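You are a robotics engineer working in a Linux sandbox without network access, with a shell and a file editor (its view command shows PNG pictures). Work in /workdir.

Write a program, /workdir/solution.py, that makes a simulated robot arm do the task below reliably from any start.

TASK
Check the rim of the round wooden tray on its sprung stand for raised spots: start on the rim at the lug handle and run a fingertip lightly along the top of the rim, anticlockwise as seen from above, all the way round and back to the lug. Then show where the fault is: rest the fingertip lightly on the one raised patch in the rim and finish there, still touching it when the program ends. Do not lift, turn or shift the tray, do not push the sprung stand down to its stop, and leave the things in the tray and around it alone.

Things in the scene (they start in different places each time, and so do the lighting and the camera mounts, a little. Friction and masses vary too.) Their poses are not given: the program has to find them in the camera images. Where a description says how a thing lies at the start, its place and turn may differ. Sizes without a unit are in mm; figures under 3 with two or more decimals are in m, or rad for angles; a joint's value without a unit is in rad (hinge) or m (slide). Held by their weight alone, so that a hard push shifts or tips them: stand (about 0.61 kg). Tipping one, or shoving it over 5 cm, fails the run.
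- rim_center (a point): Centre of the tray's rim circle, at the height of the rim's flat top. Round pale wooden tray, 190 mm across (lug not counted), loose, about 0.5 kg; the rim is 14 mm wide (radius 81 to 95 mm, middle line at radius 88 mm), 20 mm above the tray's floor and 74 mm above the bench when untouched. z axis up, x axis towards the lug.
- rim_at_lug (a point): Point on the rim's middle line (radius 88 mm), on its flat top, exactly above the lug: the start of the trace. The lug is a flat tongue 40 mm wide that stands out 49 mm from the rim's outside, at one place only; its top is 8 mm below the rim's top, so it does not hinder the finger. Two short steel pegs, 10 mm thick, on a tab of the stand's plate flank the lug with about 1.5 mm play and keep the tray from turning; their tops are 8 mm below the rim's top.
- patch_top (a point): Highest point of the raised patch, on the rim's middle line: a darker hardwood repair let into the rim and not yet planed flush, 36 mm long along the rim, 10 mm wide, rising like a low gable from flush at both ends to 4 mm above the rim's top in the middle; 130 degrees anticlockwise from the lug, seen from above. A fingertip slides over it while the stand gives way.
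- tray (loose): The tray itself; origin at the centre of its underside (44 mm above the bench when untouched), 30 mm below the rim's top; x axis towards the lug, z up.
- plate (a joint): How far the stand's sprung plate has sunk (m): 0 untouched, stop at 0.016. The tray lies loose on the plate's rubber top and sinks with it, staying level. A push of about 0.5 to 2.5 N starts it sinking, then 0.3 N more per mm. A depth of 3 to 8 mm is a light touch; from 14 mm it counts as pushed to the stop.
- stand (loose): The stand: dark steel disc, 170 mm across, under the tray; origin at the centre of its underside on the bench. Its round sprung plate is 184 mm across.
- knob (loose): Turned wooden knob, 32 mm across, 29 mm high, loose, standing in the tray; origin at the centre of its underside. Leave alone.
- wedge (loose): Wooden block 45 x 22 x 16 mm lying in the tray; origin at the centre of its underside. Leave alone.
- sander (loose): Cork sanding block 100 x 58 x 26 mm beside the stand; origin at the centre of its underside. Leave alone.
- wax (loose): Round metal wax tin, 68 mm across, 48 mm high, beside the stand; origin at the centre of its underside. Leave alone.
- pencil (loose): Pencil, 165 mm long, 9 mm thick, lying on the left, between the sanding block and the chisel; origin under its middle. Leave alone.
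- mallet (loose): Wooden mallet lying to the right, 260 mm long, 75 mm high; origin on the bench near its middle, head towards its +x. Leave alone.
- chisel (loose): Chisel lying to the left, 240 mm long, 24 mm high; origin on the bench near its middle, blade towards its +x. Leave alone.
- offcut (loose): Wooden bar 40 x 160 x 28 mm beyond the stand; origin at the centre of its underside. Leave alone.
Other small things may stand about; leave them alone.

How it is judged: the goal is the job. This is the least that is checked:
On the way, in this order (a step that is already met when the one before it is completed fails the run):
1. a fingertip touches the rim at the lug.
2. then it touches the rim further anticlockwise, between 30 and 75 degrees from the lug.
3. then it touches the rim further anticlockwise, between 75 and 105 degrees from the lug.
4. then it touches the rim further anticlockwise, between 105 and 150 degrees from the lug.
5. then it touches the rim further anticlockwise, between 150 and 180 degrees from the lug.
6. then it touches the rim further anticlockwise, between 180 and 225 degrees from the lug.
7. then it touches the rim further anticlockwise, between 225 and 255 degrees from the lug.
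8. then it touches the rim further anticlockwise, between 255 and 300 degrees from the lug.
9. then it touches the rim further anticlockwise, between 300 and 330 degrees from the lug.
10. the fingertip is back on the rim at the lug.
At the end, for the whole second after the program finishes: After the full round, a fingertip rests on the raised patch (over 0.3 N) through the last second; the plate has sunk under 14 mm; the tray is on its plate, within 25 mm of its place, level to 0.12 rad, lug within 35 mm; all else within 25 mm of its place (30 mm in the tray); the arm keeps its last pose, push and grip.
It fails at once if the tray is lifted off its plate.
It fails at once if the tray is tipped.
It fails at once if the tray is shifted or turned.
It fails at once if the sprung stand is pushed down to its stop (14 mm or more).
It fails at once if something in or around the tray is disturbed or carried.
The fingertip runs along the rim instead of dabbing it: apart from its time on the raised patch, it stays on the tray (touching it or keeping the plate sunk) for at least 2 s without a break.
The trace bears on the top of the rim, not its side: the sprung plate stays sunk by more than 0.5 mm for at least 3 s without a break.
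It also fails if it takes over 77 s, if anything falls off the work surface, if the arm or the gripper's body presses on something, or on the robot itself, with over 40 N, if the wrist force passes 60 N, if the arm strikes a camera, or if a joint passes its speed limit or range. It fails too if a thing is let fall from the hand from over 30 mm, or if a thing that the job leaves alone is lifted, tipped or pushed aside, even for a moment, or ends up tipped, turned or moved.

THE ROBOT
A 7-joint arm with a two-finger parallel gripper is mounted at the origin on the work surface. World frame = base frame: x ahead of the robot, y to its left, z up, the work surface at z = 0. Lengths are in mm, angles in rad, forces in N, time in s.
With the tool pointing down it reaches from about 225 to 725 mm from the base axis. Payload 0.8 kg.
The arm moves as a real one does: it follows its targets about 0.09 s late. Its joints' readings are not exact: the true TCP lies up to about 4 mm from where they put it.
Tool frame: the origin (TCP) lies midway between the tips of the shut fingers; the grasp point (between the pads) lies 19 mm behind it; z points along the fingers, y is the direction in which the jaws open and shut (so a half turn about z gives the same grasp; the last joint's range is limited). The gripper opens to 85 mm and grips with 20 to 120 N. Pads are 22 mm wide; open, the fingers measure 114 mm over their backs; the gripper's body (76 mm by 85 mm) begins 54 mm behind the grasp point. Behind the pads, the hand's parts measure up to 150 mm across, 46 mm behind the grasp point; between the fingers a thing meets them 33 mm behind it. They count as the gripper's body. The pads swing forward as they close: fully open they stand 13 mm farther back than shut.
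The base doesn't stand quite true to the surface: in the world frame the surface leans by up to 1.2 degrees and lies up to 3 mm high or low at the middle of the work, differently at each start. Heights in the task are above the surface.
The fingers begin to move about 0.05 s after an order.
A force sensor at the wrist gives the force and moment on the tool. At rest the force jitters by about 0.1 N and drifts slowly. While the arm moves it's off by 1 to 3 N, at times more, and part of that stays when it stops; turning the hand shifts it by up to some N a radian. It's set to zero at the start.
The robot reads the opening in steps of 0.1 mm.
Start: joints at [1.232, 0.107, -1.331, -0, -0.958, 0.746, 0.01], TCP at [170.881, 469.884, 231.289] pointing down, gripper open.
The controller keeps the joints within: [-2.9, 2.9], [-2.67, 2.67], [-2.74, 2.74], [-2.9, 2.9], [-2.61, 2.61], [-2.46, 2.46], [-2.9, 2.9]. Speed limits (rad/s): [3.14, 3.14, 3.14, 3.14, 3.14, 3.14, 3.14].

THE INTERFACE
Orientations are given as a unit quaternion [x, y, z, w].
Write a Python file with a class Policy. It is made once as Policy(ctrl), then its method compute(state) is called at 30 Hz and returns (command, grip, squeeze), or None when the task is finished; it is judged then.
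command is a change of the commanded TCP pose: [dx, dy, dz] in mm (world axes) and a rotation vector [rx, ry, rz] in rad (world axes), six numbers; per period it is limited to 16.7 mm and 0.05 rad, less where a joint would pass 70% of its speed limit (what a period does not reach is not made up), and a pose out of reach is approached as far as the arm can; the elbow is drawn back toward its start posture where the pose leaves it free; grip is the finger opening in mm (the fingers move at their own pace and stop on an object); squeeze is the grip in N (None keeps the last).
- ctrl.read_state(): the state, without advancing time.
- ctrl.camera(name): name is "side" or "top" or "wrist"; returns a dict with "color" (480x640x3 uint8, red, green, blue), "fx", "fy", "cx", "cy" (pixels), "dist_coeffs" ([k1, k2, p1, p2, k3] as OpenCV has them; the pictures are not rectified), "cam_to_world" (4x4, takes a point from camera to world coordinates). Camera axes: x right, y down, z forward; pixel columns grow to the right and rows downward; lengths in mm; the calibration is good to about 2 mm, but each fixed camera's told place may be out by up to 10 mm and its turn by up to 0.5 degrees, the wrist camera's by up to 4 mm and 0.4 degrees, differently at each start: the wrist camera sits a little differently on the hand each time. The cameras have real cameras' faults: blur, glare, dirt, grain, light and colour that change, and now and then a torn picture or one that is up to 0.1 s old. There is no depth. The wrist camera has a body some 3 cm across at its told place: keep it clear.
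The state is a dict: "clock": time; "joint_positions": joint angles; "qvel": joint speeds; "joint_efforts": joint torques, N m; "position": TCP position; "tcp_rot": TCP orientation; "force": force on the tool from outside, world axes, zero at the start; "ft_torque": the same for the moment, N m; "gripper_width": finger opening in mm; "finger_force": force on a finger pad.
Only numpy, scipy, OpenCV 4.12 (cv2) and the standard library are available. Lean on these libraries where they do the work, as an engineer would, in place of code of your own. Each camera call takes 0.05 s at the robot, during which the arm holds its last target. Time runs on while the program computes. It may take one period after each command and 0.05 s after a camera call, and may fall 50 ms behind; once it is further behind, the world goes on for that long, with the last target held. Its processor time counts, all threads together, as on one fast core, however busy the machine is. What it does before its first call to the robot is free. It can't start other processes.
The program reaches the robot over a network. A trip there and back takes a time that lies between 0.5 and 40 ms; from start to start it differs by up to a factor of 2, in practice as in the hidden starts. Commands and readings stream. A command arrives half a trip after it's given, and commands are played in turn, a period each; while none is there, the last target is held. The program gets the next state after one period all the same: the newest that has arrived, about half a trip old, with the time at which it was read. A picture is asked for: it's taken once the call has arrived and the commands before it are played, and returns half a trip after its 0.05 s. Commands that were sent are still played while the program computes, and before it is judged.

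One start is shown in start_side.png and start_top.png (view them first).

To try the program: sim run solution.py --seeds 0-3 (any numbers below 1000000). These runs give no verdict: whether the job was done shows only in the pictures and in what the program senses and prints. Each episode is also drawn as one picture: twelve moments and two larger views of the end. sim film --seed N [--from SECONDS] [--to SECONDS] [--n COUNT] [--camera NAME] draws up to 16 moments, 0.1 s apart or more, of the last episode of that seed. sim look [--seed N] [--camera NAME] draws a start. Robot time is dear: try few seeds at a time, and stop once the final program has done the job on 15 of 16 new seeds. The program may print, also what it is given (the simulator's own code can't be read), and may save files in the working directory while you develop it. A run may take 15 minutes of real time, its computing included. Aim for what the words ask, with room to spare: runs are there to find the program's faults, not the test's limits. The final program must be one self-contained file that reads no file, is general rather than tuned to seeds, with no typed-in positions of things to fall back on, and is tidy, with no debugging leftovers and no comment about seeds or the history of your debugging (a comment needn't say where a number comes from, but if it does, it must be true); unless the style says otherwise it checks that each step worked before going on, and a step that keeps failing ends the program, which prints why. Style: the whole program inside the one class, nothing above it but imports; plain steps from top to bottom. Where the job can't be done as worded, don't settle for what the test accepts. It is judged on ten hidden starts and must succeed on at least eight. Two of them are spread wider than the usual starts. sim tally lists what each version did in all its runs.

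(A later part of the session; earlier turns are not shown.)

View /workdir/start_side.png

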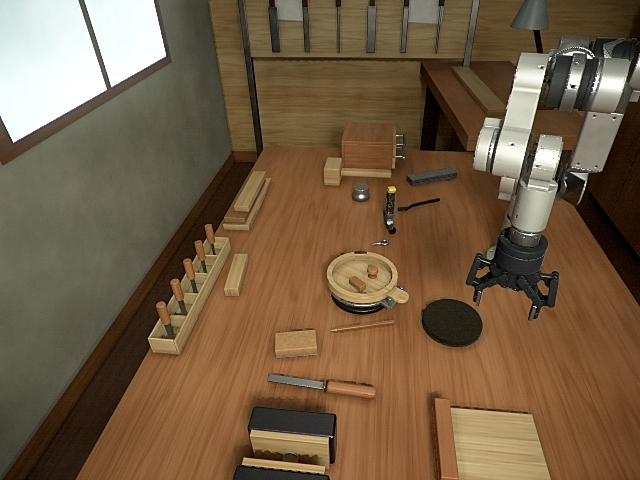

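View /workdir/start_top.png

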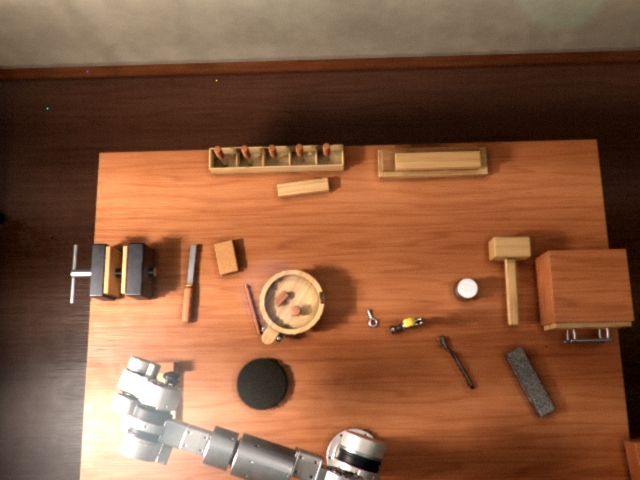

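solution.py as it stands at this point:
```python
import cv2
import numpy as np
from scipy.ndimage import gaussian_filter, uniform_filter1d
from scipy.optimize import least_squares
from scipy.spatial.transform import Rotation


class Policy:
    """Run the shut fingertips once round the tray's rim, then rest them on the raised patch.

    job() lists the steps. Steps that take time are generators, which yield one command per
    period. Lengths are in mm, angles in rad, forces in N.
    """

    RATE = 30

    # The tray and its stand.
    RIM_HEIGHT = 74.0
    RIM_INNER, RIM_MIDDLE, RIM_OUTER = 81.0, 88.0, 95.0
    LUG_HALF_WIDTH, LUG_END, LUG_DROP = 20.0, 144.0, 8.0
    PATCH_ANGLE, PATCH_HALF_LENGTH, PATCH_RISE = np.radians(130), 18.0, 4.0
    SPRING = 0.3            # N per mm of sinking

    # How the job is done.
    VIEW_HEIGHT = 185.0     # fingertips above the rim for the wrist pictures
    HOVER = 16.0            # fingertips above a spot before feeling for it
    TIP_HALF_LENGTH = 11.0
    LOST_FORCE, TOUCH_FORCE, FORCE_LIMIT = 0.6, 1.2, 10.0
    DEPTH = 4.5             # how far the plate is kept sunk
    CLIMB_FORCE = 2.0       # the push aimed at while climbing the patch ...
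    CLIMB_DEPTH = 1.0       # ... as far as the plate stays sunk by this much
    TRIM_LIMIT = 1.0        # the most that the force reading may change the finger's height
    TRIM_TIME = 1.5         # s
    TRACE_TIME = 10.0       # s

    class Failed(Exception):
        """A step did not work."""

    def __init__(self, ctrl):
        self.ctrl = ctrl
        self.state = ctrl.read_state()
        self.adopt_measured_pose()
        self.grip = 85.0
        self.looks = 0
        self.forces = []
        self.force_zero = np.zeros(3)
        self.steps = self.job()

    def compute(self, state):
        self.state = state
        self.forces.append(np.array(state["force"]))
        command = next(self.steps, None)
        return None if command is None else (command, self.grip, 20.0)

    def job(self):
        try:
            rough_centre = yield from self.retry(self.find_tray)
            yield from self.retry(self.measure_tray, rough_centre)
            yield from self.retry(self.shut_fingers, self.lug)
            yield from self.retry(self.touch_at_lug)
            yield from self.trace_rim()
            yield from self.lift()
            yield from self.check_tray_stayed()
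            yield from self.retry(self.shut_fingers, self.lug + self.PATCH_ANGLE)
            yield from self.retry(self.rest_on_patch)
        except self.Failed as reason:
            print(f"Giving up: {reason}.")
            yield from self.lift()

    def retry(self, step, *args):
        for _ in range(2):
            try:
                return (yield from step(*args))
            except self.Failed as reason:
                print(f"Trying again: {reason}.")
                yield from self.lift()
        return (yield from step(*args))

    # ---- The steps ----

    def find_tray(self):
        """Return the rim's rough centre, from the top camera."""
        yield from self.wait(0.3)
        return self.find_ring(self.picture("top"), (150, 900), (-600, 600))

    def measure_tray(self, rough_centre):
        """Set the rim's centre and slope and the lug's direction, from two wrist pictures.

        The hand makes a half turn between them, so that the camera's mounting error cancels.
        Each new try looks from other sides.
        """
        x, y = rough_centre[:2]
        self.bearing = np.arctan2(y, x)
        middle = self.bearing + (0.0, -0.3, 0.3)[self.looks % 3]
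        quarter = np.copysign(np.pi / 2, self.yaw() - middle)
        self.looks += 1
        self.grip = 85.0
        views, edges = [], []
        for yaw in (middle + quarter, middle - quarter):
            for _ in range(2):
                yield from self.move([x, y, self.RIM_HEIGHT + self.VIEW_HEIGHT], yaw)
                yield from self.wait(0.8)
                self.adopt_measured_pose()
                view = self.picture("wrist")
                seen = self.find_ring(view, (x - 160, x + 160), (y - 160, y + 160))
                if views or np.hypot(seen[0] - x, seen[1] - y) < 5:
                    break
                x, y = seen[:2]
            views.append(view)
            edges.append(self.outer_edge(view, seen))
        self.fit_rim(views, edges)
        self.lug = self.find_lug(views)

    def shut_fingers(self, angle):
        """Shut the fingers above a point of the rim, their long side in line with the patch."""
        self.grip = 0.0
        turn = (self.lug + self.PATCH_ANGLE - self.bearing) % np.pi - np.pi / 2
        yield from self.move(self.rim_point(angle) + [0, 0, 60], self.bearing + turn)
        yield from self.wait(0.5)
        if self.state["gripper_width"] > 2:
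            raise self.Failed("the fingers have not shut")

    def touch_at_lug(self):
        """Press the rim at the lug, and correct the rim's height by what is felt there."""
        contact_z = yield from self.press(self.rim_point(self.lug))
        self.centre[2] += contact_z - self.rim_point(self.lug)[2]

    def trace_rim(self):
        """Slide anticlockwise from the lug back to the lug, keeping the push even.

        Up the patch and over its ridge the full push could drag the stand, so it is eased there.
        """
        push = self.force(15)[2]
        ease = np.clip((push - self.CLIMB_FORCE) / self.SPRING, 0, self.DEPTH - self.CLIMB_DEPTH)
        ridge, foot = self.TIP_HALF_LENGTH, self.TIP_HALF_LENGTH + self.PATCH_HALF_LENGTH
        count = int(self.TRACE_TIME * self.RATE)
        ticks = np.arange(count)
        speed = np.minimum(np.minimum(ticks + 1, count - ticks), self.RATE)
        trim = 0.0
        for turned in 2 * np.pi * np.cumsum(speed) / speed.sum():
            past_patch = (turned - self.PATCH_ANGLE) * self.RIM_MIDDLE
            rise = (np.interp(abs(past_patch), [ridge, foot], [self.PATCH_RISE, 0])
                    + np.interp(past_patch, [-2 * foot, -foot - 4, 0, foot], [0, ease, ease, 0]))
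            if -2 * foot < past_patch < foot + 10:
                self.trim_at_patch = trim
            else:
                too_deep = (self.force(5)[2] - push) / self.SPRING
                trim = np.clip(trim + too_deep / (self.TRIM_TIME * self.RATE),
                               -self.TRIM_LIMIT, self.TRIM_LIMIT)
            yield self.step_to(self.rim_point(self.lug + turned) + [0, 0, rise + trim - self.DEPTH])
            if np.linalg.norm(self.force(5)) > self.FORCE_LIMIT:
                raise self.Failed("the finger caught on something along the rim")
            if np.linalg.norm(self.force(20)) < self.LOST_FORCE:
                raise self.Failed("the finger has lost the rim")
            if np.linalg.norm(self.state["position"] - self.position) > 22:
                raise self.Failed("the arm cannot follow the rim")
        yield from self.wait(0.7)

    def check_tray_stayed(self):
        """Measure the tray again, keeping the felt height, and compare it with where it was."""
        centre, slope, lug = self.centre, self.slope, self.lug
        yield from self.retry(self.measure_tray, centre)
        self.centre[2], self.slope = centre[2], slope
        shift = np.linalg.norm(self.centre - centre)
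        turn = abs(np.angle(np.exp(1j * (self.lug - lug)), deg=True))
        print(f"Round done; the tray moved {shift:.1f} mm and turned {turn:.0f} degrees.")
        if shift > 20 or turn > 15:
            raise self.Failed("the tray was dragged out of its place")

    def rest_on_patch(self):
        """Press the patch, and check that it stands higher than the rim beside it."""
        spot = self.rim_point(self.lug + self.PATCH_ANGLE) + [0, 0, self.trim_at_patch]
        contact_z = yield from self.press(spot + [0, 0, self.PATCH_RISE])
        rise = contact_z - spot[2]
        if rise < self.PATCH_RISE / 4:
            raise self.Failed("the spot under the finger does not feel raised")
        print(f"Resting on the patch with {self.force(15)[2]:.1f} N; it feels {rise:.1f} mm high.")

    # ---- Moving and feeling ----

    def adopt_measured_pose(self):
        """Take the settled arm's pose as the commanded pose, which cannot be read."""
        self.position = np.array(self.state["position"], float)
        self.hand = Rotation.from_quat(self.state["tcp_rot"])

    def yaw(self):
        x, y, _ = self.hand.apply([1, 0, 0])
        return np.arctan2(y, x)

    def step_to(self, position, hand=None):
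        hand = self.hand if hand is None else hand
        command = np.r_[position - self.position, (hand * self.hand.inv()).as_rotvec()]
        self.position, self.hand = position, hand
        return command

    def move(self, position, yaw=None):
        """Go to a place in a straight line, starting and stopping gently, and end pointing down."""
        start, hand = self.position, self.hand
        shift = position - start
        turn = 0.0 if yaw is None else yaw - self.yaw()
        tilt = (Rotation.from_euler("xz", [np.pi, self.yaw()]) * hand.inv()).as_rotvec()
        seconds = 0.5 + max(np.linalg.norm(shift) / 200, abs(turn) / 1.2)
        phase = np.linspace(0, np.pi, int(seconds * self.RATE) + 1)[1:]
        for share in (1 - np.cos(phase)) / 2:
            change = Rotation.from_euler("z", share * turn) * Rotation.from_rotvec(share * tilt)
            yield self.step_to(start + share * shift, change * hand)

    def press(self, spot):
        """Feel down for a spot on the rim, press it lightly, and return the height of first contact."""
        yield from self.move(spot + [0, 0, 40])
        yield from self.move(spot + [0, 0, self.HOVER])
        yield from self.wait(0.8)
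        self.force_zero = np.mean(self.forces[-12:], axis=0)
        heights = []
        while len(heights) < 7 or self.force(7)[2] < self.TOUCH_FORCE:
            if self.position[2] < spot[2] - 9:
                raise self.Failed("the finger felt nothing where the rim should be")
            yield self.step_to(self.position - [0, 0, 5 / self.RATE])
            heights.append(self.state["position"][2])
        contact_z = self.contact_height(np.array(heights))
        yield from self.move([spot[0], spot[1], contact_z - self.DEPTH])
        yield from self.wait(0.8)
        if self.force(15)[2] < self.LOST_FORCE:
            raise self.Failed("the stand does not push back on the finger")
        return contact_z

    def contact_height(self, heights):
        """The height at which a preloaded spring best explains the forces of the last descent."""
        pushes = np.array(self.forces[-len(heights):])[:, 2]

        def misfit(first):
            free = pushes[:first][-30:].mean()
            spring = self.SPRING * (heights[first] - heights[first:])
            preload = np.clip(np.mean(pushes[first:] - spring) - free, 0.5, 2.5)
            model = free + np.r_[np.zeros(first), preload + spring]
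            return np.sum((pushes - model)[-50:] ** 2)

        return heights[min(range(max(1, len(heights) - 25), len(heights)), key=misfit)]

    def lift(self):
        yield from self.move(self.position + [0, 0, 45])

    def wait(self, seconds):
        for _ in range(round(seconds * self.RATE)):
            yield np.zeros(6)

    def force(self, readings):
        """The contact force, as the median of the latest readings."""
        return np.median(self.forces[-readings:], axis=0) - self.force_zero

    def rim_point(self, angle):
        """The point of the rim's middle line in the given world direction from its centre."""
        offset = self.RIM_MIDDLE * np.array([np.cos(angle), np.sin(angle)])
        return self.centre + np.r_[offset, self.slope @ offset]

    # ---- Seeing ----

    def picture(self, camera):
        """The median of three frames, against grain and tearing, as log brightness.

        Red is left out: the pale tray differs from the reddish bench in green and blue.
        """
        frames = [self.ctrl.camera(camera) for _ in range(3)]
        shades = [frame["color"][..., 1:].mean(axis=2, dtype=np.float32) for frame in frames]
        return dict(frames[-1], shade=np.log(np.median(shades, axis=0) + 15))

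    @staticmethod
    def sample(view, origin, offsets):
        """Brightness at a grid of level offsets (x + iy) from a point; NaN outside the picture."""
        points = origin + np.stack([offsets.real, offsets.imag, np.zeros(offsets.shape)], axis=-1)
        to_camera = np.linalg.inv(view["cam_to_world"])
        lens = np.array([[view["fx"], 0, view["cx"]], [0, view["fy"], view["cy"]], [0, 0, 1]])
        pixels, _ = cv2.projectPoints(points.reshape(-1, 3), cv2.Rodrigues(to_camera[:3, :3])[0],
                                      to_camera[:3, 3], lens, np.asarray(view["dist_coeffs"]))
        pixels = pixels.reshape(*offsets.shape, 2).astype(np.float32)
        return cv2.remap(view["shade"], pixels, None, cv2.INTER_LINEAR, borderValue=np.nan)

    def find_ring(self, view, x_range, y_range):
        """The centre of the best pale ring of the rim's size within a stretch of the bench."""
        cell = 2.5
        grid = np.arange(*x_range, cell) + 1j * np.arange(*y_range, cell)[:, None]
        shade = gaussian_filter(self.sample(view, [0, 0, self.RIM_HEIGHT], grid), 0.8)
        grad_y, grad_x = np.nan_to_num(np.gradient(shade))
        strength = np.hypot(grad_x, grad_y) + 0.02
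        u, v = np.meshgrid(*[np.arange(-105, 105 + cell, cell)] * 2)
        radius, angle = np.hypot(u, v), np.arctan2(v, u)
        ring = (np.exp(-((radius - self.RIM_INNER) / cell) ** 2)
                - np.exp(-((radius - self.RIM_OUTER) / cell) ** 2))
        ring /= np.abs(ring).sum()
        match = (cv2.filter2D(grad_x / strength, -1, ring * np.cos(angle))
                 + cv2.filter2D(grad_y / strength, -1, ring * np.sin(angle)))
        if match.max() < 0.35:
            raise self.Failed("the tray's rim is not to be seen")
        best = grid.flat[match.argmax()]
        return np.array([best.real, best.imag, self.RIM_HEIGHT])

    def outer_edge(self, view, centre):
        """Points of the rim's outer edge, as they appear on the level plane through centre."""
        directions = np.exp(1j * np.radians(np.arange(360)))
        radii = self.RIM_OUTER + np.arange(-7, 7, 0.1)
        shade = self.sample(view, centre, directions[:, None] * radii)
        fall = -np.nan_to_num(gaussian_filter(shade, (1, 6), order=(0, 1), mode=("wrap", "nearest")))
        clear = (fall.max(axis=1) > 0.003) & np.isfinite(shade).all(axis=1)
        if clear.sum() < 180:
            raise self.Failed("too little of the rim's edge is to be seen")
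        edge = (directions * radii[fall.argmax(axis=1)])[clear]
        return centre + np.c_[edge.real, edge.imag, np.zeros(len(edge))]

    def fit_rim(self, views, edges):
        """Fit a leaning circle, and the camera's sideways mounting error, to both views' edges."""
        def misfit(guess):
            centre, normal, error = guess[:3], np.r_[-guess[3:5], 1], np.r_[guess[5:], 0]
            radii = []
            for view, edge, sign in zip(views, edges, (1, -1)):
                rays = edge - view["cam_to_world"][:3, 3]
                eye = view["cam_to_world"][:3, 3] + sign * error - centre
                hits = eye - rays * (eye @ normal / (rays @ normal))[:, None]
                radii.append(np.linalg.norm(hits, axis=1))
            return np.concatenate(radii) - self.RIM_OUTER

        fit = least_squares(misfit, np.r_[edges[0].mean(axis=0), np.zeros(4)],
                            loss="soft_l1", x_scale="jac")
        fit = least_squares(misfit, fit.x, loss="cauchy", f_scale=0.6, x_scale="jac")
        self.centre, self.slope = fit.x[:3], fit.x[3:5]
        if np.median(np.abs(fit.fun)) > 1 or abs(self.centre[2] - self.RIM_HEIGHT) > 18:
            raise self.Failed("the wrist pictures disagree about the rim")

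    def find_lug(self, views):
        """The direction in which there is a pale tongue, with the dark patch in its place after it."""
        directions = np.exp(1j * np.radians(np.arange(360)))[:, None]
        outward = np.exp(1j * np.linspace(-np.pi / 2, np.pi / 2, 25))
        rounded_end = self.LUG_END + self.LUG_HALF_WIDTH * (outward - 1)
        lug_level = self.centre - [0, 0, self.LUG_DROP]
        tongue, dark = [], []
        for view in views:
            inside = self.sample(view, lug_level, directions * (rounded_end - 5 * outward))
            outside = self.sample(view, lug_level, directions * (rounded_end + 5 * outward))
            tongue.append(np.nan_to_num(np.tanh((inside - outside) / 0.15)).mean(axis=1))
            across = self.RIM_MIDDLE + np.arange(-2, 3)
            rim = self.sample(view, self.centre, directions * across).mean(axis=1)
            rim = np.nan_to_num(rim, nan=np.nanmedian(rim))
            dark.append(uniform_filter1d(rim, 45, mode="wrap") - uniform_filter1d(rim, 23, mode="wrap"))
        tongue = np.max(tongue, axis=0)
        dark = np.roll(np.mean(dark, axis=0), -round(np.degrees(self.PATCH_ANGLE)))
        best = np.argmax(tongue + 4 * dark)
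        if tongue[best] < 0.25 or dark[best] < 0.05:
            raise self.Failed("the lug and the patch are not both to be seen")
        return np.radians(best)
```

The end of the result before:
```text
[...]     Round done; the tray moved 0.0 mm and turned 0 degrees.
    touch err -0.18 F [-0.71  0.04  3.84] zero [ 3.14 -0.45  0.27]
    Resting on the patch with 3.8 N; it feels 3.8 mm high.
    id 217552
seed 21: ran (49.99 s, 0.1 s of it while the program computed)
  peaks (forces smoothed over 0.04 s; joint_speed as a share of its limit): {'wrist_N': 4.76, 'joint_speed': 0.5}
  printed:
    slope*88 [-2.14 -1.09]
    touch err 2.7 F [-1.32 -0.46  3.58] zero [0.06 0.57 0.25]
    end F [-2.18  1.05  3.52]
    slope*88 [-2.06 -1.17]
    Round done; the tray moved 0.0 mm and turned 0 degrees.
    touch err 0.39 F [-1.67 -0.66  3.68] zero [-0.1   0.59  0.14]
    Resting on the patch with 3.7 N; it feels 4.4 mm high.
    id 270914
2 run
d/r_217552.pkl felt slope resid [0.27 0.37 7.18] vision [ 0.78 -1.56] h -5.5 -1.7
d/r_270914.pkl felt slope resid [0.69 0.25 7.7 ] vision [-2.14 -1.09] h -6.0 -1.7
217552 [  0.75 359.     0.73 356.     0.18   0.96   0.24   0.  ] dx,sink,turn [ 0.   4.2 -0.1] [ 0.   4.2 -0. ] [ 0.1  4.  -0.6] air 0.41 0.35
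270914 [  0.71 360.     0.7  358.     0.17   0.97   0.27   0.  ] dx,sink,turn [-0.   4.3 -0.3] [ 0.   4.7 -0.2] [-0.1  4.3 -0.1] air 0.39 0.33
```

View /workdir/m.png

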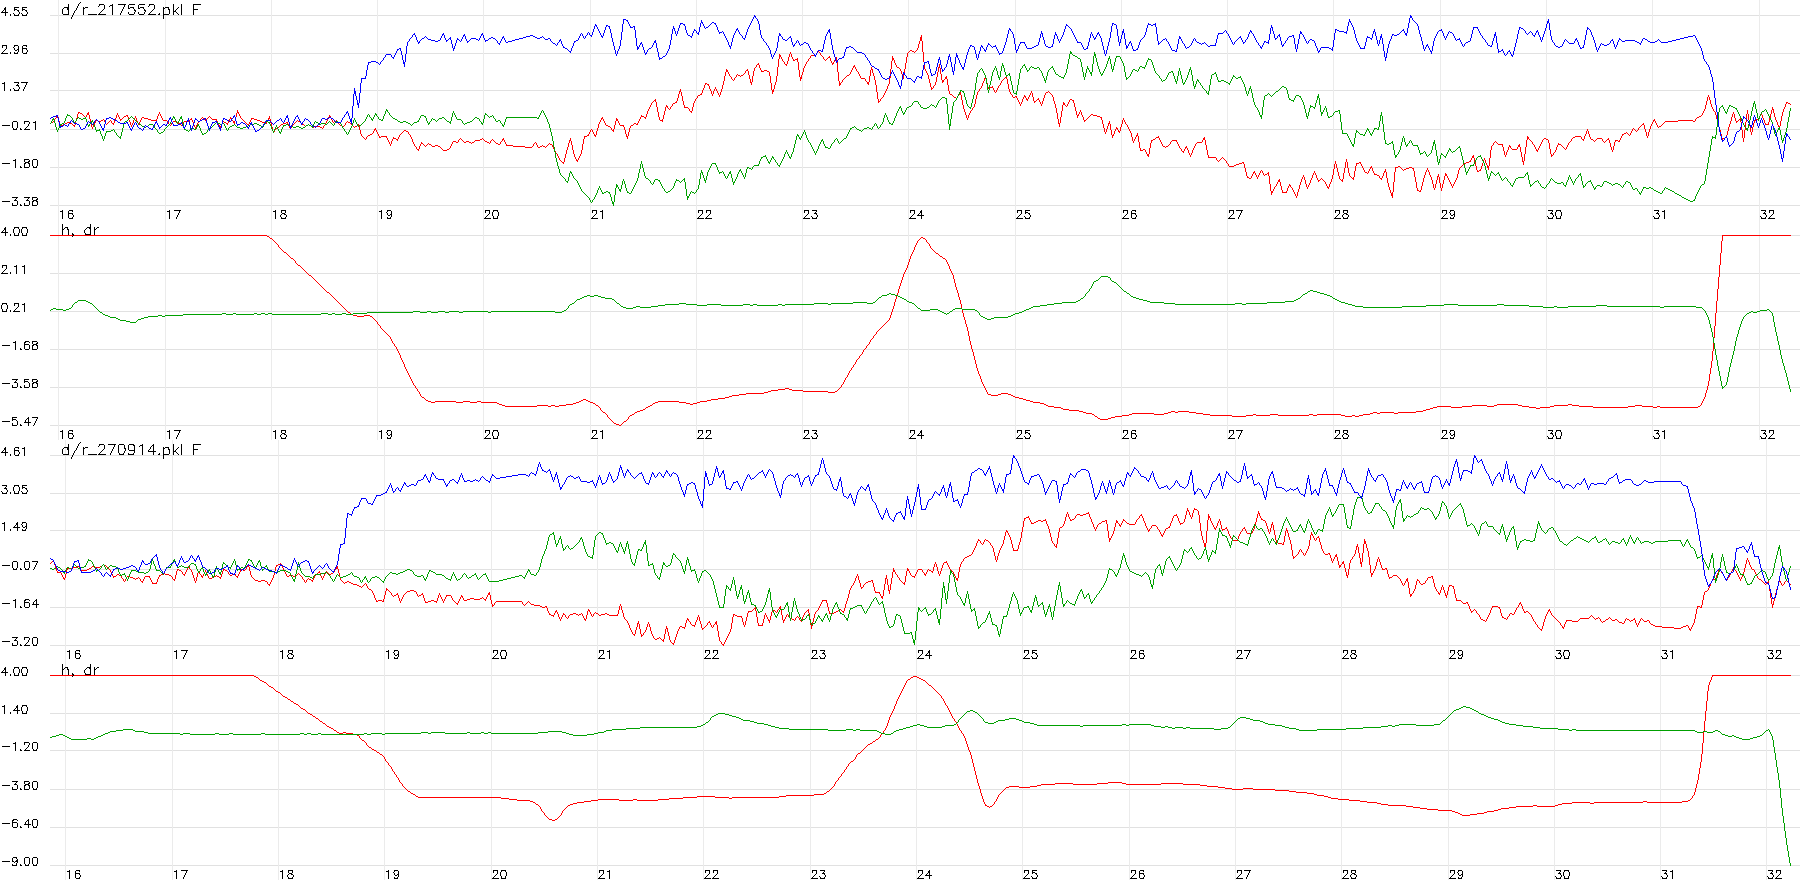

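```bash
cd /workdir; python3 - <<'E'
s=open('solution.py').read()
def r(a,b):
    global s
    assert s.count(a)==1,a
    s=s.replace(a,b)
r("CLIMB_DEPTH = 1.0","CLIMB_DEPTH = 1.5")
r("        trim = 0.0\n","        trim, pushes = 0.0, []\n")
r("            if np.linalg.norm(self.force(5))","            pushes.append(self.force(5)[2])\n            if np.linalg.norm(self.force(5))")
r("        yield from self.wait(0.7)\n",'''        yield from self.wait(0.7)
        print(f"Back at the lug; the push on the way was {min(pushes):.1f} to {max(pushes):.1f} N.")
''')
r("Round done; the tray","The tray")
open('solution.py','w').write(s)
E
sed -n 1,250p solution.py; sim run solution.py --seeds 100-107
```

```text
import cv2
import numpy as np
from scipy.ndimage import gaussian_filter, uniform_filter1d
from scipy.optimize import least_squares
from scipy.spatial.transform import Rotation


class Policy:
    """Run the shut fingertips once round the tray's rim, then rest them on the raised patch.

    job() lists the steps. Steps that take time are generators, which yield one command per
    period. Lengths are in mm, angles in rad, forces in N.
    """

    RATE = 30

    # The tray and its stand.
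    RIM_HEIGHT = 74.0
    RIM_INNER, RIM_MIDDLE, RIM_OUTER = 81.0, 88.0, 95.0
    LUG_HALF_WIDTH, LUG_END, LUG_DROP = 20.0, 144.0, 8.0
    PATCH_ANGLE, PATCH_HALF_LENGTH, PATCH_RISE = np.radians(130), 18.0, 4.0
    SPRING = 0.3            # N per mm of sinking

    # How the job is done.
    VIEW_HEIGHT = 185.0     # fingertips above the rim for the wrist pictures
    HOVER = 16.0            # fingertips above a spot before feeling for it
    TIP_HALF_LENGTH = 11.0
    LOST_FORCE, TOUCH_FORCE, FORCE_LIMIT = 0.6, 1.2, 10.0
    DEPTH = 4.5             # how far the plate is kept sunk
    CLIMB_FORCE = 2.0       # the push aimed at while climbing the patch ...
    CLIMB_DEPTH = 1.5       # ... as far as the plate stays sunk by this much
    TRIM_LIMIT = 1.0        # the most that the force reading may change the finger's height
    TRIM_TIME = 1.5         # s
    TRACE_TIME = 10.0       # s

    class Failed(Exception):
        """A step did not work."""

    def __init__(self, ctrl):
        self.ctrl = ctrl
        self.state = ctrl.read_state()
        self.adopt_measured_pose()
        self.grip = 85.0
        self.looks = 0
        self.forces = []
        self.force_zero = np.zeros(3)
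        self.steps = self.job()

    def compute(self, state):
        self.state = state
        self.forces.append(np.array(state["force"]))
        command = next(self.steps, None)
        return None if command is None else (command, self.grip, 20.0)

    def job(self):
        try:
            rough_centre = yield from self.retry(self.find_tray)
            yield from self.retry(self.measure_tray, rough_centre)
            yield from self.retry(self.shut_fingers, self.lug)
            yield from self.retry(self.touch_at_lug)
            yield from self.trace_rim()
            yield from self.lift()
            yield from self.check_tray_stayed()
            yield from self.retry(self.shut_fingers, self.lug + self.PATCH_ANGLE)
            yield from self.retry(self.rest_on_patch)
        except self.Failed as reason:
            print(f"Giving up: {reason}.")
            yield from self.lift()

    def retry(self, step, *args):
        for _ in range(2):
            try:
                return (yield from step(*args))
            except self.Failed as reason:
                print(f"Trying again: {reason}.")
                yield from self.lift()
        return (yield from step(*args))

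    # ---- The steps ----

    def find_tray(self):
        """Return the rim's rough centre, from the top camera."""
        yield from self.wait(0.3)
        return self.find_ring(self.picture("top"), (150, 900), (-600, 600))

    def measure_tray(self, rough_centre):
        """Set the rim's centre and slope and the lug's direction, from two wrist pictures.

        The hand makes a half turn between them, so that the camera's mounting error cancels.
        Each new try looks from other sides.
        """
        x, y = rough_centre[:2]
        self.bearing = np.arctan2(y, x)
        middle = self.bearing + (0.0, -0.3, 0.3)[self.looks % 3]
        quarter = np.copysign(np.pi / 2, self.yaw() - middle)
        self.looks += 1
        self.grip = 85.0
        views, edges = [], []
        for yaw in (middle + quarter, middle - quarter):
            for _ in range(2):
                yield from self.move([x, y, self.RIM_HEIGHT + self.VIEW_HEIGHT], yaw)
                yield from self.wait(0.8)
                self.adopt_measured_pose()
                view = self.picture("wrist")
                seen = self.find_ring(view, (x - 160, x + 160), (y - 160, y + 160))
                if views or np.hypot(seen[0] - x, seen[1] - y) < 5:
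                    break
                x, y = seen[:2]
            views.append(view)
            edges.append(self.outer_edge(view, seen))
        self.fit_rim(views, edges)
        self.lug = self.find_lug(views)

    def shut_fingers(self, angle):
        """Shut the fingers above a point of the rim, their long side in line with the patch."""
        self.grip = 0.0
        turn = (self.lug + self.PATCH_ANGLE - self.bearing) % np.pi - np.pi / 2
        yield from self.move(self.rim_point(angle) + [0, 0, 60], self.bearing + turn)
        yield from self.wait(0.5)
        if self.state["gripper_width"] > 2:
            raise self.Failed("the fingers have not shut")

    def touch_at_lug(self):
        """Press the rim at the lug, and correct the rim's height by what is felt there."""
        contact_z = yield from self.press(self.rim_point(self.lug))
        self.centre[2] += contact_z - self.rim_point(self.lug)[2]

    def trace_rim(self):
        """Slide anticlockwise from the lug back to the lug, keeping the push even.

        Up the patch and over its ridge the full push could drag the stand, so it is eased there.
        """
        push = self.force(15)[2]
        ease = np.clip((push - self.CLIMB_FORCE) / self.SPRING, 0, self.DEPTH - self.CLIMB_DEPTH)
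        ridge, foot = self.TIP_HALF_LENGTH, self.TIP_HALF_LENGTH + self.PATCH_HALF_LENGTH
        count = int(self.TRACE_TIME * self.RATE)
        ticks = np.arange(count)
        speed = np.minimum(np.minimum(ticks + 1, count - ticks), self.RATE)
        trim, pushes = 0.0, []
        for turned in 2 * np.pi * np.cumsum(speed) / speed.sum():
            past_patch = (turned - self.PATCH_ANGLE) * self.RIM_MIDDLE
            rise = (np.interp(abs(past_patch), [ridge, foot], [self.PATCH_RISE, 0])
                    + np.interp(past_patch, [-2 * foot, -foot - 4, 0, foot], [0, ease, ease, 0]))
            if -2 * foot < past_patch < foot + 10:
                self.trim_at_patch = trim
            else:
                too_deep = (self.force(5)[2] - push) / self.SPRING
                trim = np.clip(trim + too_deep / (self.TRIM_TIME * self.RATE),
                               -self.TRIM_LIMIT, self.TRIM_LIMIT)
            yield self.step_to(self.rim_point(self.lug + turned) + [0, 0, rise + trim - self.DEPTH])
            pushes.append(self.force(5)[2])
            if np.linalg.norm(self.force(5)) > self.FORCE_LIMIT:
                raise self.Failed("the finger caught on something along the rim")
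            if np.linalg.norm(self.force(20)) < self.LOST_FORCE:
                raise self.Failed("the finger has lost the rim")
            if np.linalg.norm(self.state["position"] - self.position) > 22:
                raise self.Failed("the arm cannot follow the rim")
        yield from self.wait(0.7)
        print(f"Back at the lug; the push on the way was {min(pushes):.1f} to {max(pushes):.1f} N.")

    def check_tray_stayed(self):
        """Measure the tray again, keeping the felt height, and compare it with where it was."""
        centre, slope, lug = self.centre, self.slope, self.lug
        yield from self.retry(self.measure_tray, centre)
        self.centre[2], self.slope = centre[2], slope
        shift = np.linalg.norm(self.centre - centre)
        turn = abs(np.angle(np.exp(1j * (self.lug - lug)), deg=True))
        print(f"The tray moved {shift:.1f} mm and turned {turn:.0f} degrees.")
        if shift > 20 or turn > 15:
            raise self.Failed("the tray was dragged out of its place")

    def rest_on_patch(self):
        """Press the patch, and check that it stands higher than the rim beside it."""
        spot = self.rim_point(self.lug + self.PATCH_ANGLE) + [0, 0, self.trim_at_patch]
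        contact_z = yield from self.press(spot + [0, 0, self.PATCH_RISE])
        rise = contact_z - spot[2]
        if rise < self.PATCH_RISE / 4:
            raise self.Failed("the spot under the finger does not feel raised")
        print(f"Resting on the patch with {self.force(15)[2]:.1f} N; it feels {rise:.1f} mm high.")

    # ---- Moving and feeling ----

    def adopt_measured_pose(self):
        """Take the settled arm's pose as the commanded pose, which cannot be read."""
        self.position = np.array(self.state["position"], float)
        self.hand = Rotation.from_quat(self.state["tcp_rot"])

    def yaw(self):
        x, y, _ = self.hand.apply([1, 0, 0])
        return np.arctan2(y, x)

    def step_to(self, position, hand=None):
        hand = self.hand if hand is None else hand
        command = np.r_[position - self.position, (hand * self.hand.inv()).as_rotvec()]
        self.position, self.hand = position, hand
        return command

    def move(self, position, yaw=None):
        """Go to a place in a straight line, starting and stopping gently, and end pointing down."""
        start, hand = self.position, self.hand
        shift = position - start
        turn = 0.0 if yaw is None else yaw - self.yaw()
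        tilt = (Rotation.from_euler("xz", [np.pi, self.yaw()]) * hand.inv()).as_rotvec()
        seconds = 0.5 + max(np.linalg.norm(shift) / 200, abs(turn) / 1.2)
        phase = np.linspace(0, np.pi, int(seconds * self.RATE) + 1)[1:]
        for share in (1 - np.cos(phase)) / 2:
            change = Rotation.from_euler("z", share * turn) * Rotation.from_rotvec(share * tilt)
            yield self.step_to(start + share * shift, change * hand)

    def press(self, spot):
        """Feel down for a spot on the rim, press it lightly, and return the height of first contact."""
        yield from self.move(spot + [0, 0, 40])
        yield from self.move(spot + [0, 0, self.HOVER])
        yield from self.wait(0.8)
        self.force_zero = np.mean(self.forces[-12:], axis=0)
        heights = []
        while len(heights) < 7 or self.force(7)[2] < self.TOUCH_FORCE:
            if self.position[2] < spot[2] - 9:
                raise self.Failed("the finger felt nothing where the rim should be")
            yield self.step_to(self.position - [0, 0, 5 / self.RATE])
            heights.append(self.state["position"][2])
        contact_z = self.contact_height(np.array(heights))
        yield from self.move([spot[0], spot[1], contact_z - self.DEPTH])
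        yield from self.wait(0.8)
        if self.force(15)[2] < self.LOST_FORCE:
            raise self.Failed("the stand does not push back on the finger")
        return contact_z

    def contact_height(self, heights):
        """The height at which a preloaded spring best explains the forces of the last descent."""
        pushes = np.array(self.forces[-len(heights):])[:, 2]

        def misfit(first):
            free = pushes[:first][-30:].mean()
            spring = self.SPRING * (heights[first] - heights[first:])
            preload = np.clip(np.mean(pushes[first:] - spring) - free, 0.5, 2.5)
            model = free + np.r_[np.zeros(first), preload + spring]
            return np.sum((pushes - model)[-50:] ** 2)

        return heights[min(range(max(1, len(heights) - 25), len(heights)), key=misfit)]

    def lift(self):
        yield from self.move(self.position + [0, 0, 45])

    def wait(self, seconds):
        for _ in range(round(seconds * self.RATE)):
            yield np.zeros(6)

    def force(self, readings):
        """The contact force, as the median of the latest readings."""
seed 100: ran (48.52 s, 0.1 s of it while the program computed)
  peaks (forces smoothed over 0.04 s; joint_speed as a share of its limit): {'wrist_N': 4.91, 'joint_speed': 0.5}
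  printed:
    Back at the lug; the push on the way was 2.6 to 4.8 N.
    The tray moved 0.0 mm and turned 0 degrees.
    Resting on the patch with 3.9 N; it feels 4.0 mm high.
seed 101: ran (47.65 s, 0.07 s of it while the program computed)
  peaks (forces smoothed over 0.04 s; joint_speed as a share of its limit): {'wrist_N': 4.4, 'joint_speed': 0.48}
  printed:
    Back at the lug; the push on the way was 2.7 to 4.1 N.
    The tray moved 0.0 mm and turned 2 degrees.
    Resting on the patch with 3.3 N; it feels 4.1 mm high.
seed 102: ran (47.35 s, 0.11 s of it while the program computed)
  peaks (forces smoothed over 0.04 s; joint_speed as a share of its limit): {'wrist_N': 4.22, 'joint_speed': 0.48}
  printed:
    Back at the lug; the push on the way was 1.6 to 3.8 N.
    The tray moved 0.1 mm and turned 0 degrees.
    Resting on the patch with 3.0 N; it feels 3.8 mm high.
seed 103: ran (47.44 s, 0.12 s of it while the program computed)
  peaks (forces smoothed over 0.04 s; joint_speed as a share of its limit): {'wrist_N': 3.93, 'joint_speed': 0.49}
  printed:
    Back at the lug; the push on the way was 1.8 to 4.0 N.
    The tray moved 0.1 mm and turned 1 degrees.
    Resting on the patch with 3.0 N; it feels 5.3 mm high.
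seed 104: ran (49.51 s, 0.09 s of it while the program computed)
  peaks (forces smoothed over 0.04 s; joint_speed as a share of its limit): {'wrist_N': 5.12, 'joint_speed': 0.5}
  printed:
    Back at the lug; the push on the way was 2.5 to 4.4 N.
    The tray moved 0.0 mm and turned 0 degrees.
    Resting on the patch with 3.9 N; it feels 3.8 mm high.
seed 105: ran (47.24 s, 0.06 s of it while the program computed)
  peaks (forces smoothed over 0.04 s; joint_speed as a share of its limit): {'wrist_N': 4.67, 'joint_speed': 0.48}
  printed:
    Back at the lug; the push on the way was 2.4 to 4.3 N.
    The tray moved 0.1 mm and turned 2 degrees.
    Resting on the patch with 3.8 N; it feels 4.3 mm high.
seed 106: ran (49.23 s, 0.08 s of it while the program computed)
  peaks (forces smoothed over 0.04 s; joint_speed as a share of its limit): {'wrist_N': 4.67, 'joint_speed': 0.48}
  printed:
    Back at the lug; the push on the way was 1.9 to 4.4 N.
    The tray moved 0.0 mm and turned 0 degrees.
    Resting on the patch with 3.6 N; it feels 3.4 mm high.
seed 107: ran (46.83 s, 0.07 s of it while the program computed)
  peaks (forces smoothed over 0.04 s; joint_speed as a share of its limit): {'wrist_N': 5.1, 'joint_speed': 0.48}
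  printed:
    Back at the lug; the push on the way was 2.3 to 4.4 N.
    The tray moved 0.0 mm and turned 0 degrees.
    Resting on the patch with 3.5 N; it feels 4.2 mm high.
seed 100 drawn, picture: /workdir/pics/film_29_100.png
seed 101 drawn, picture: /workdir/pics/film_29_101.png
seed 102 drawn, picture: /workdir/pics/film_29_102.png
seed 103 drawn, picture: /workdir/pics/film_29_103.png
seed 104 drawn, picture: /workdir/pics/film_29_104.png
seed 105 drawn, picture: /workdir/pics/film_29_105.png
seed 106 drawn, picture: /workdir/pics/film_29_106.png
seed 107 drawn, picture: /workdir/pics/film_29_107.png
8 run
```

```bash
cd /workdir; sim run solution.py --seeds 108-115 | grep -v drawn; sim tally | tail -8; python3 -c "
import cv2,glob,numpy as np
I=[cv2.resize(cv2.imread(glob.glob(f'pics/film_*_{s}.png')[0])[675:],(960,360),interpolation=cv2.INTER_AREA) for s in range(100,116)]
for n,o in (('m',0),('m2',8)): cv2.imwrite(n+'.png',np.vstack([np.hstack(I[o+i:o+i+2]) for i in range(0,8,2)]))"
```

View /workdir/m.png

View /workdir/m2.png

```text
seed 108: ran (46.54 s, 0.12 s of it while the program computed)
  peaks (forces smoothed over 0.04 s; joint_speed as a share of its limit): {'wrist_N': 5.32, 'joint_speed': 0.48}
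  printed:
    Back at the lug; the push on the way was 2.6 to 4.5 N.
    The tray moved 0.5 mm and turned 1 degrees.
    Resting on the patch with 4.2 N; it feels 5.0 mm high.
seed 109: ran (48.65 s, 0.12 s of it while the program computed)
  peaks (forces smoothed over 0.04 s; joint_speed as a share of its limit): {'wrist_N': 5.51, 'joint_speed': 0.49}
  printed:
    Back at the lug; the push on the way was 2.5 to 4.7 N.
    The tray moved 0.1 mm and turned 0 degrees.
    Resting on the patch with 3.9 N; it feels 4.2 mm high.
seed 110: ran (47.68 s, 0.12 s of it while the program computed)
  peaks (forces smoothed over 0.04 s; joint_speed as a share of its limit): {'wrist_N': 4.91, 'joint_speed': 0.48}
  printed:
    Back at the lug; the push on the way was 2.6 to 4.3 N.
    The tray moved 0.1 mm and turned 0 degrees.
    Resting on the patch with 3.7 N; it feels 4.4 mm high.
seed 111: ran (47.84 s, 0.12 s of it while the program computed)
  peaks (forces smoothed over 0.04 s; joint_speed as a share of its limit): {'wrist_N': 3.58, 'joint_speed': 0.48}
  printed:
    Back at the lug; the push on the way was 1.0 to 3.7 N.
    The tray moved 0.1 mm and turned 0 degrees.
    Resting on the patch with 2.3 N; it feels 3.7 mm high.
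seed 112: ran (49.62 s, 0.05 s of it while the program computed)
  peaks (forces smoothed over 0.04 s; joint_speed as a share of its limit): {'wrist_N': 3.65, 'joint_speed': 0.5}
  printed:
    Back at the lug; the push on the way was 1.6 to 3.2 N.
    The tray moved 0.0 mm and turned 1 degrees.
    Resting on the patch with 2.7 N; it feels 4.3 mm high.
seed 113: ran (49.58 s, 0.08 s of it while the program computed)
  peaks (forces smoothed over 0.04 s; joint_speed as a share of its limit): {'wrist_N': 4.45, 'joint_speed': 0.48}
  printed:
    Back at the lug; the push on the way was 2.0 to 4.2 N.
    The tray moved 0.1 mm and turned 1 degrees.
    Resting on the patch with 3.8 N; it feels 3.7 mm high.
seed 114: ran (47.23 s, 0.07 s of it while the program computed)
  peaks (forces smoothed over 0.04 s; joint_speed as a share of its limit): {'wrist_N': 4.67, 'joint_speed': 0.48}
  printed:
    Back at the lug; the push on the way was 1.5 to 4.6 N.
    The tray moved 0.1 mm and turned 0 degrees.
    Resting on the patch with 4.1 N; it feels 2.9 mm high.
seed 115: ran (47.17 s)
  peaks (forces smoothed over 0.04 s; joint_speed as a share of its limit): {'wrist_N': 3.93, 'joint_speed': 0.48}
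  printed:
    Back at the lug; the push on the way was 2.1 to 3.7 N.
    The tray moved 0.2 mm and turned 1 degrees.
    Resting on the patch with 2.7 N; it feels 4.7 mm high.
8 run
version 1, grab.py: 6 runs, on seeds 1-6; peak wrist force 1 N, highest fall 0 mm, largest shift of a thing to be left alone 0 mm
version 2, ex.py: 2 runs, on seeds 2-3; peak wrist force 4 N, highest fall 0 mm, largest shift of a thing to be left alone 0 mm
version 3, dev.py: 2 runs, on seeds 11,27; peak wrist force 5 N, highest fall 0 mm, largest shift of a thing to be left alone 5 mm
version 4, dev.py: 6 runs, on seeds 20-25; peak wrist force 6 N, highest fall 0 mm, largest shift of a thing to be left alone 6 mm
version 5, dev.py: 3 runs, on seeds 20-21,25; peak wrist force 6 N, highest fall 0 mm, largest shift of a thing to be left alone 10 mm
version 6, dev.py: 2 runs, on seeds 20-21; peak wrist force 5 N, highest fall 0 mm, largest shift of a thing to be left alone 4 mm
version 7, solution.py as it stands: 16 runs, on seeds 100-115; peak wrist force 6 N, highest fall 0 mm, largest shift of a thing to be left alone 5 mm
```

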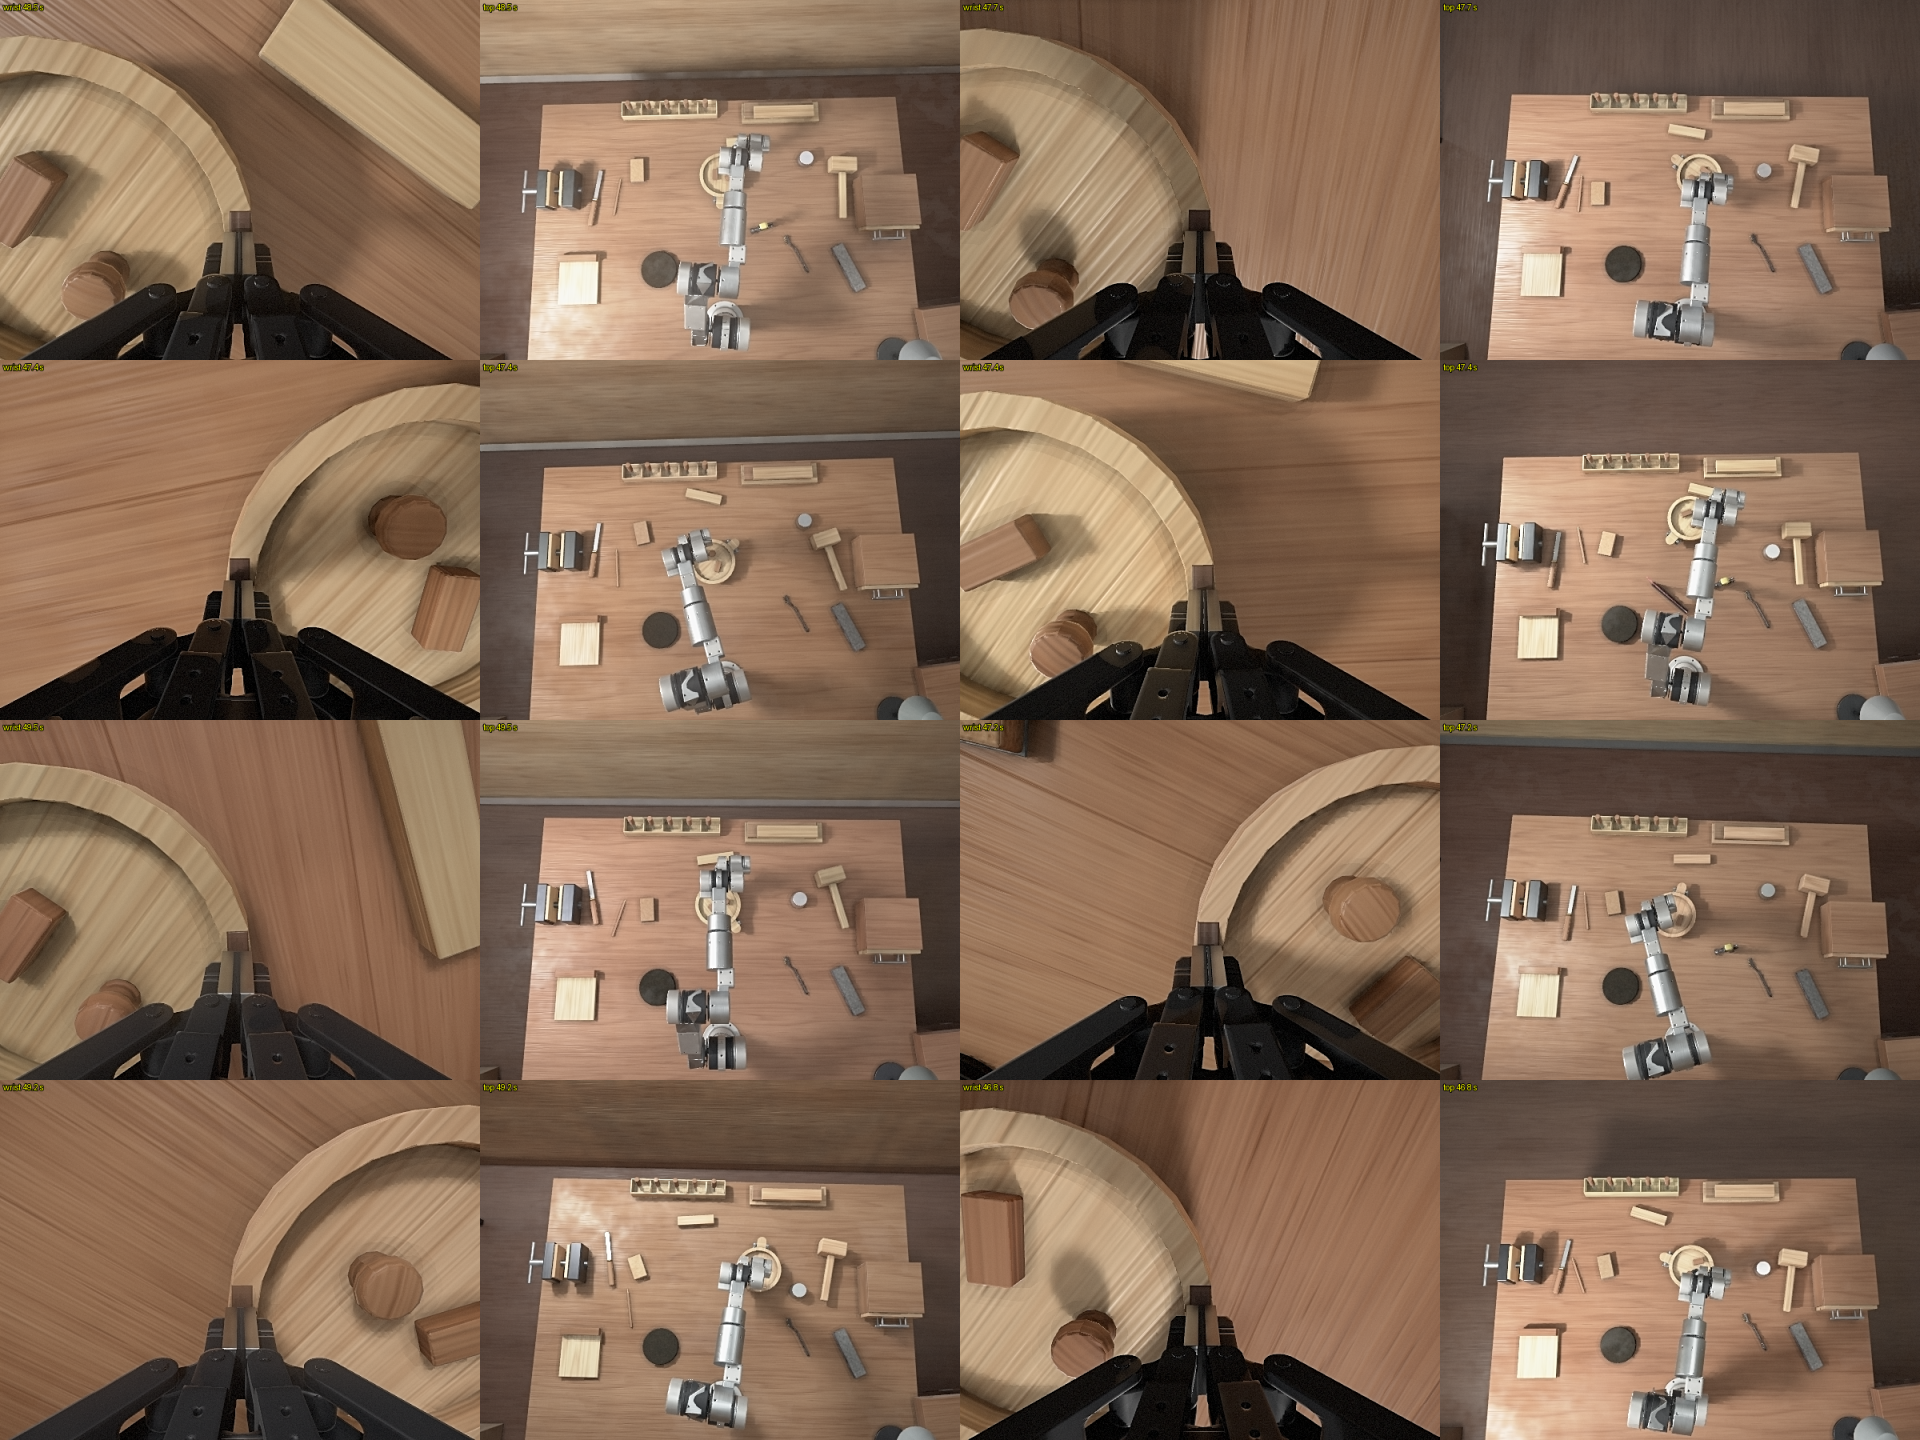

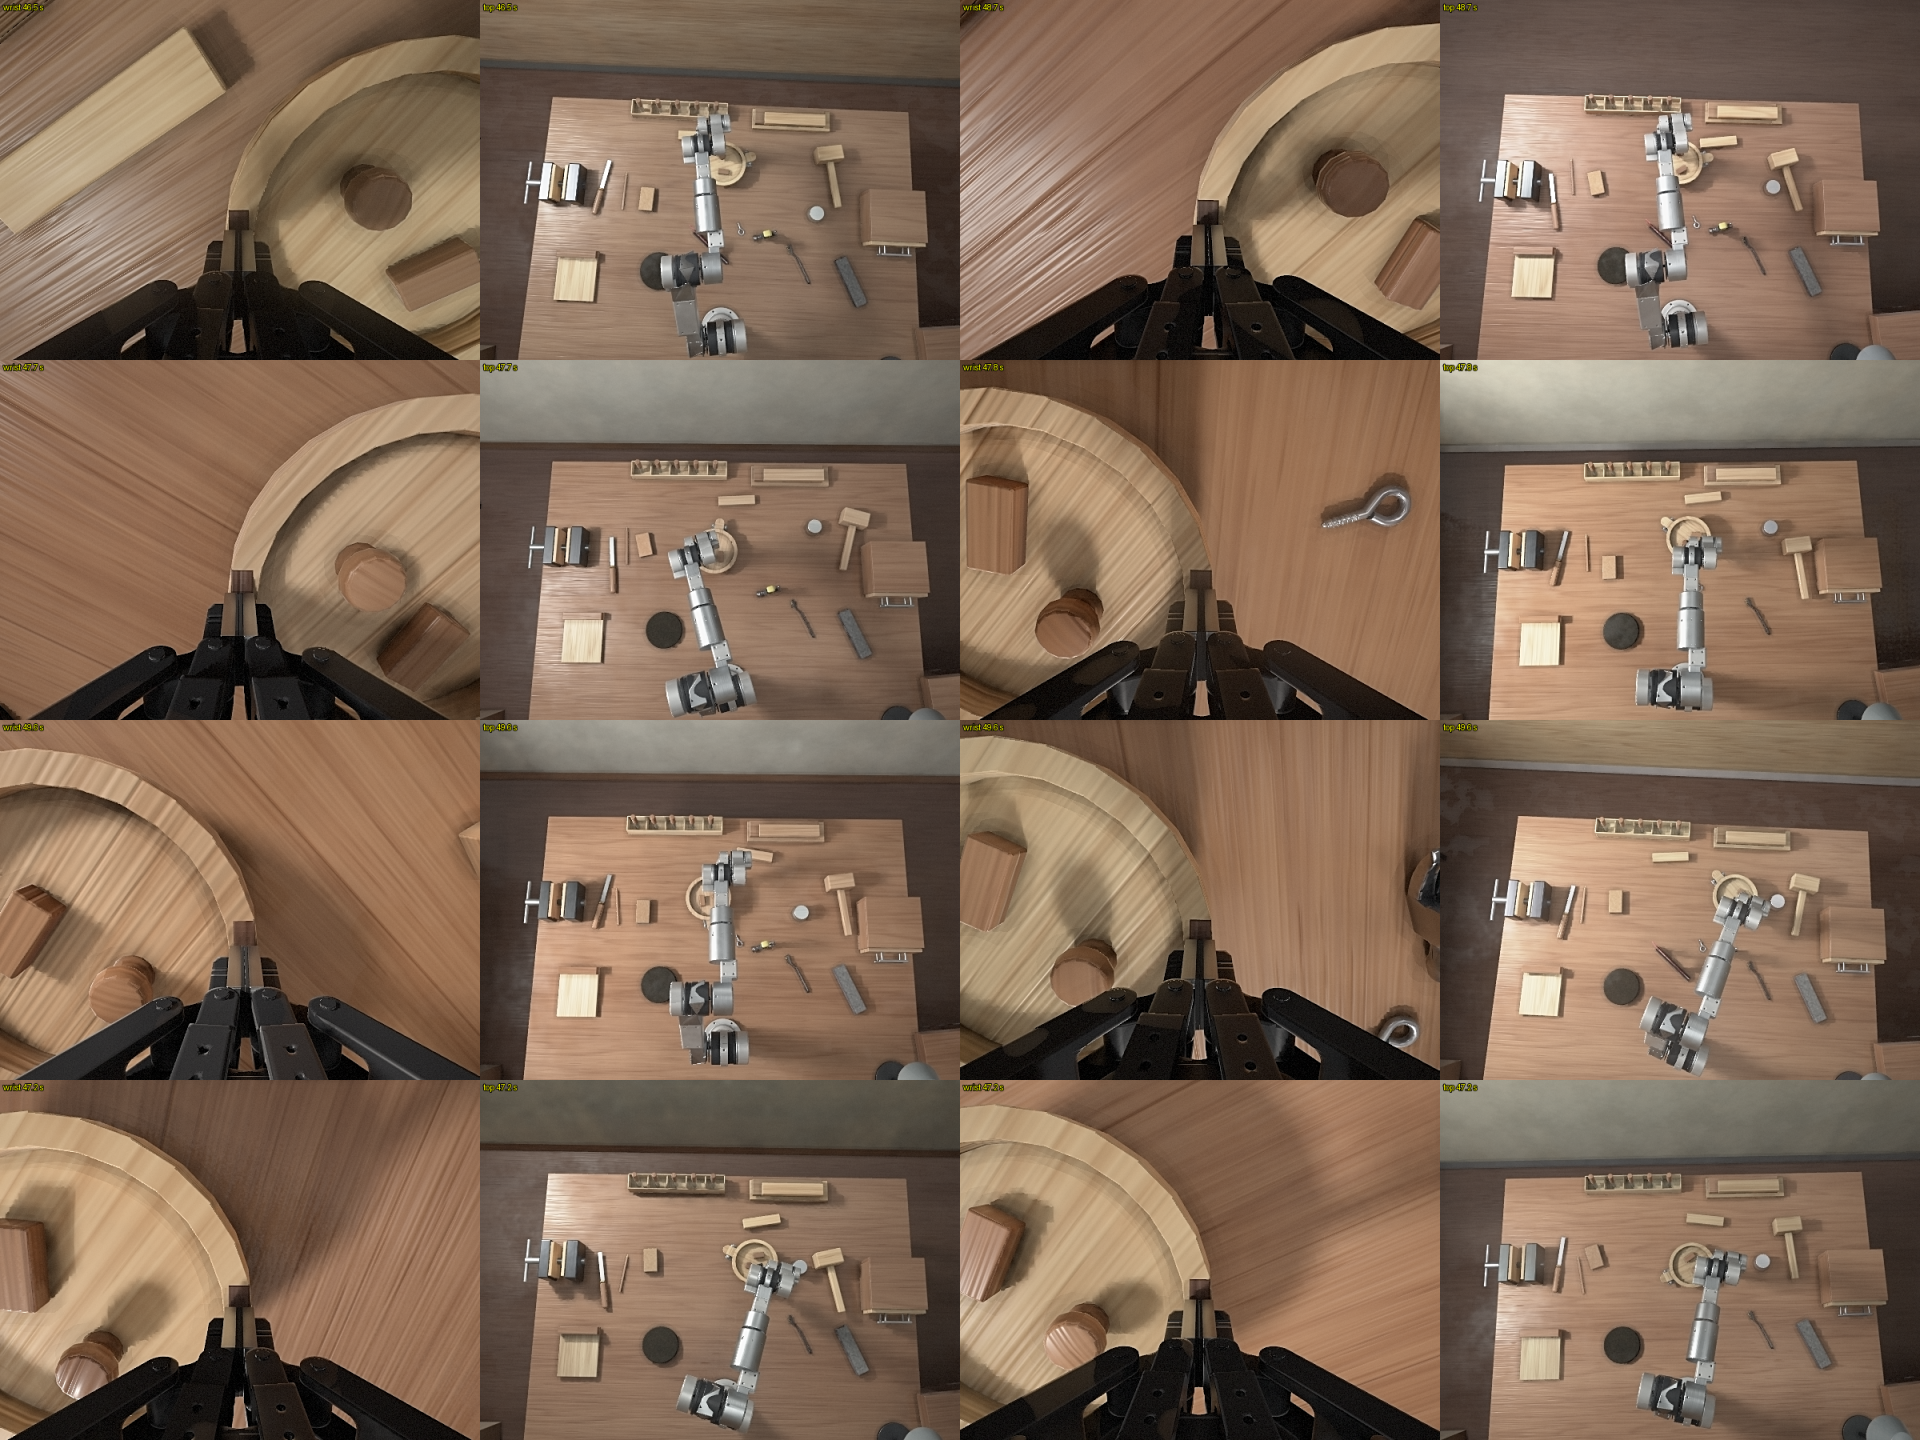

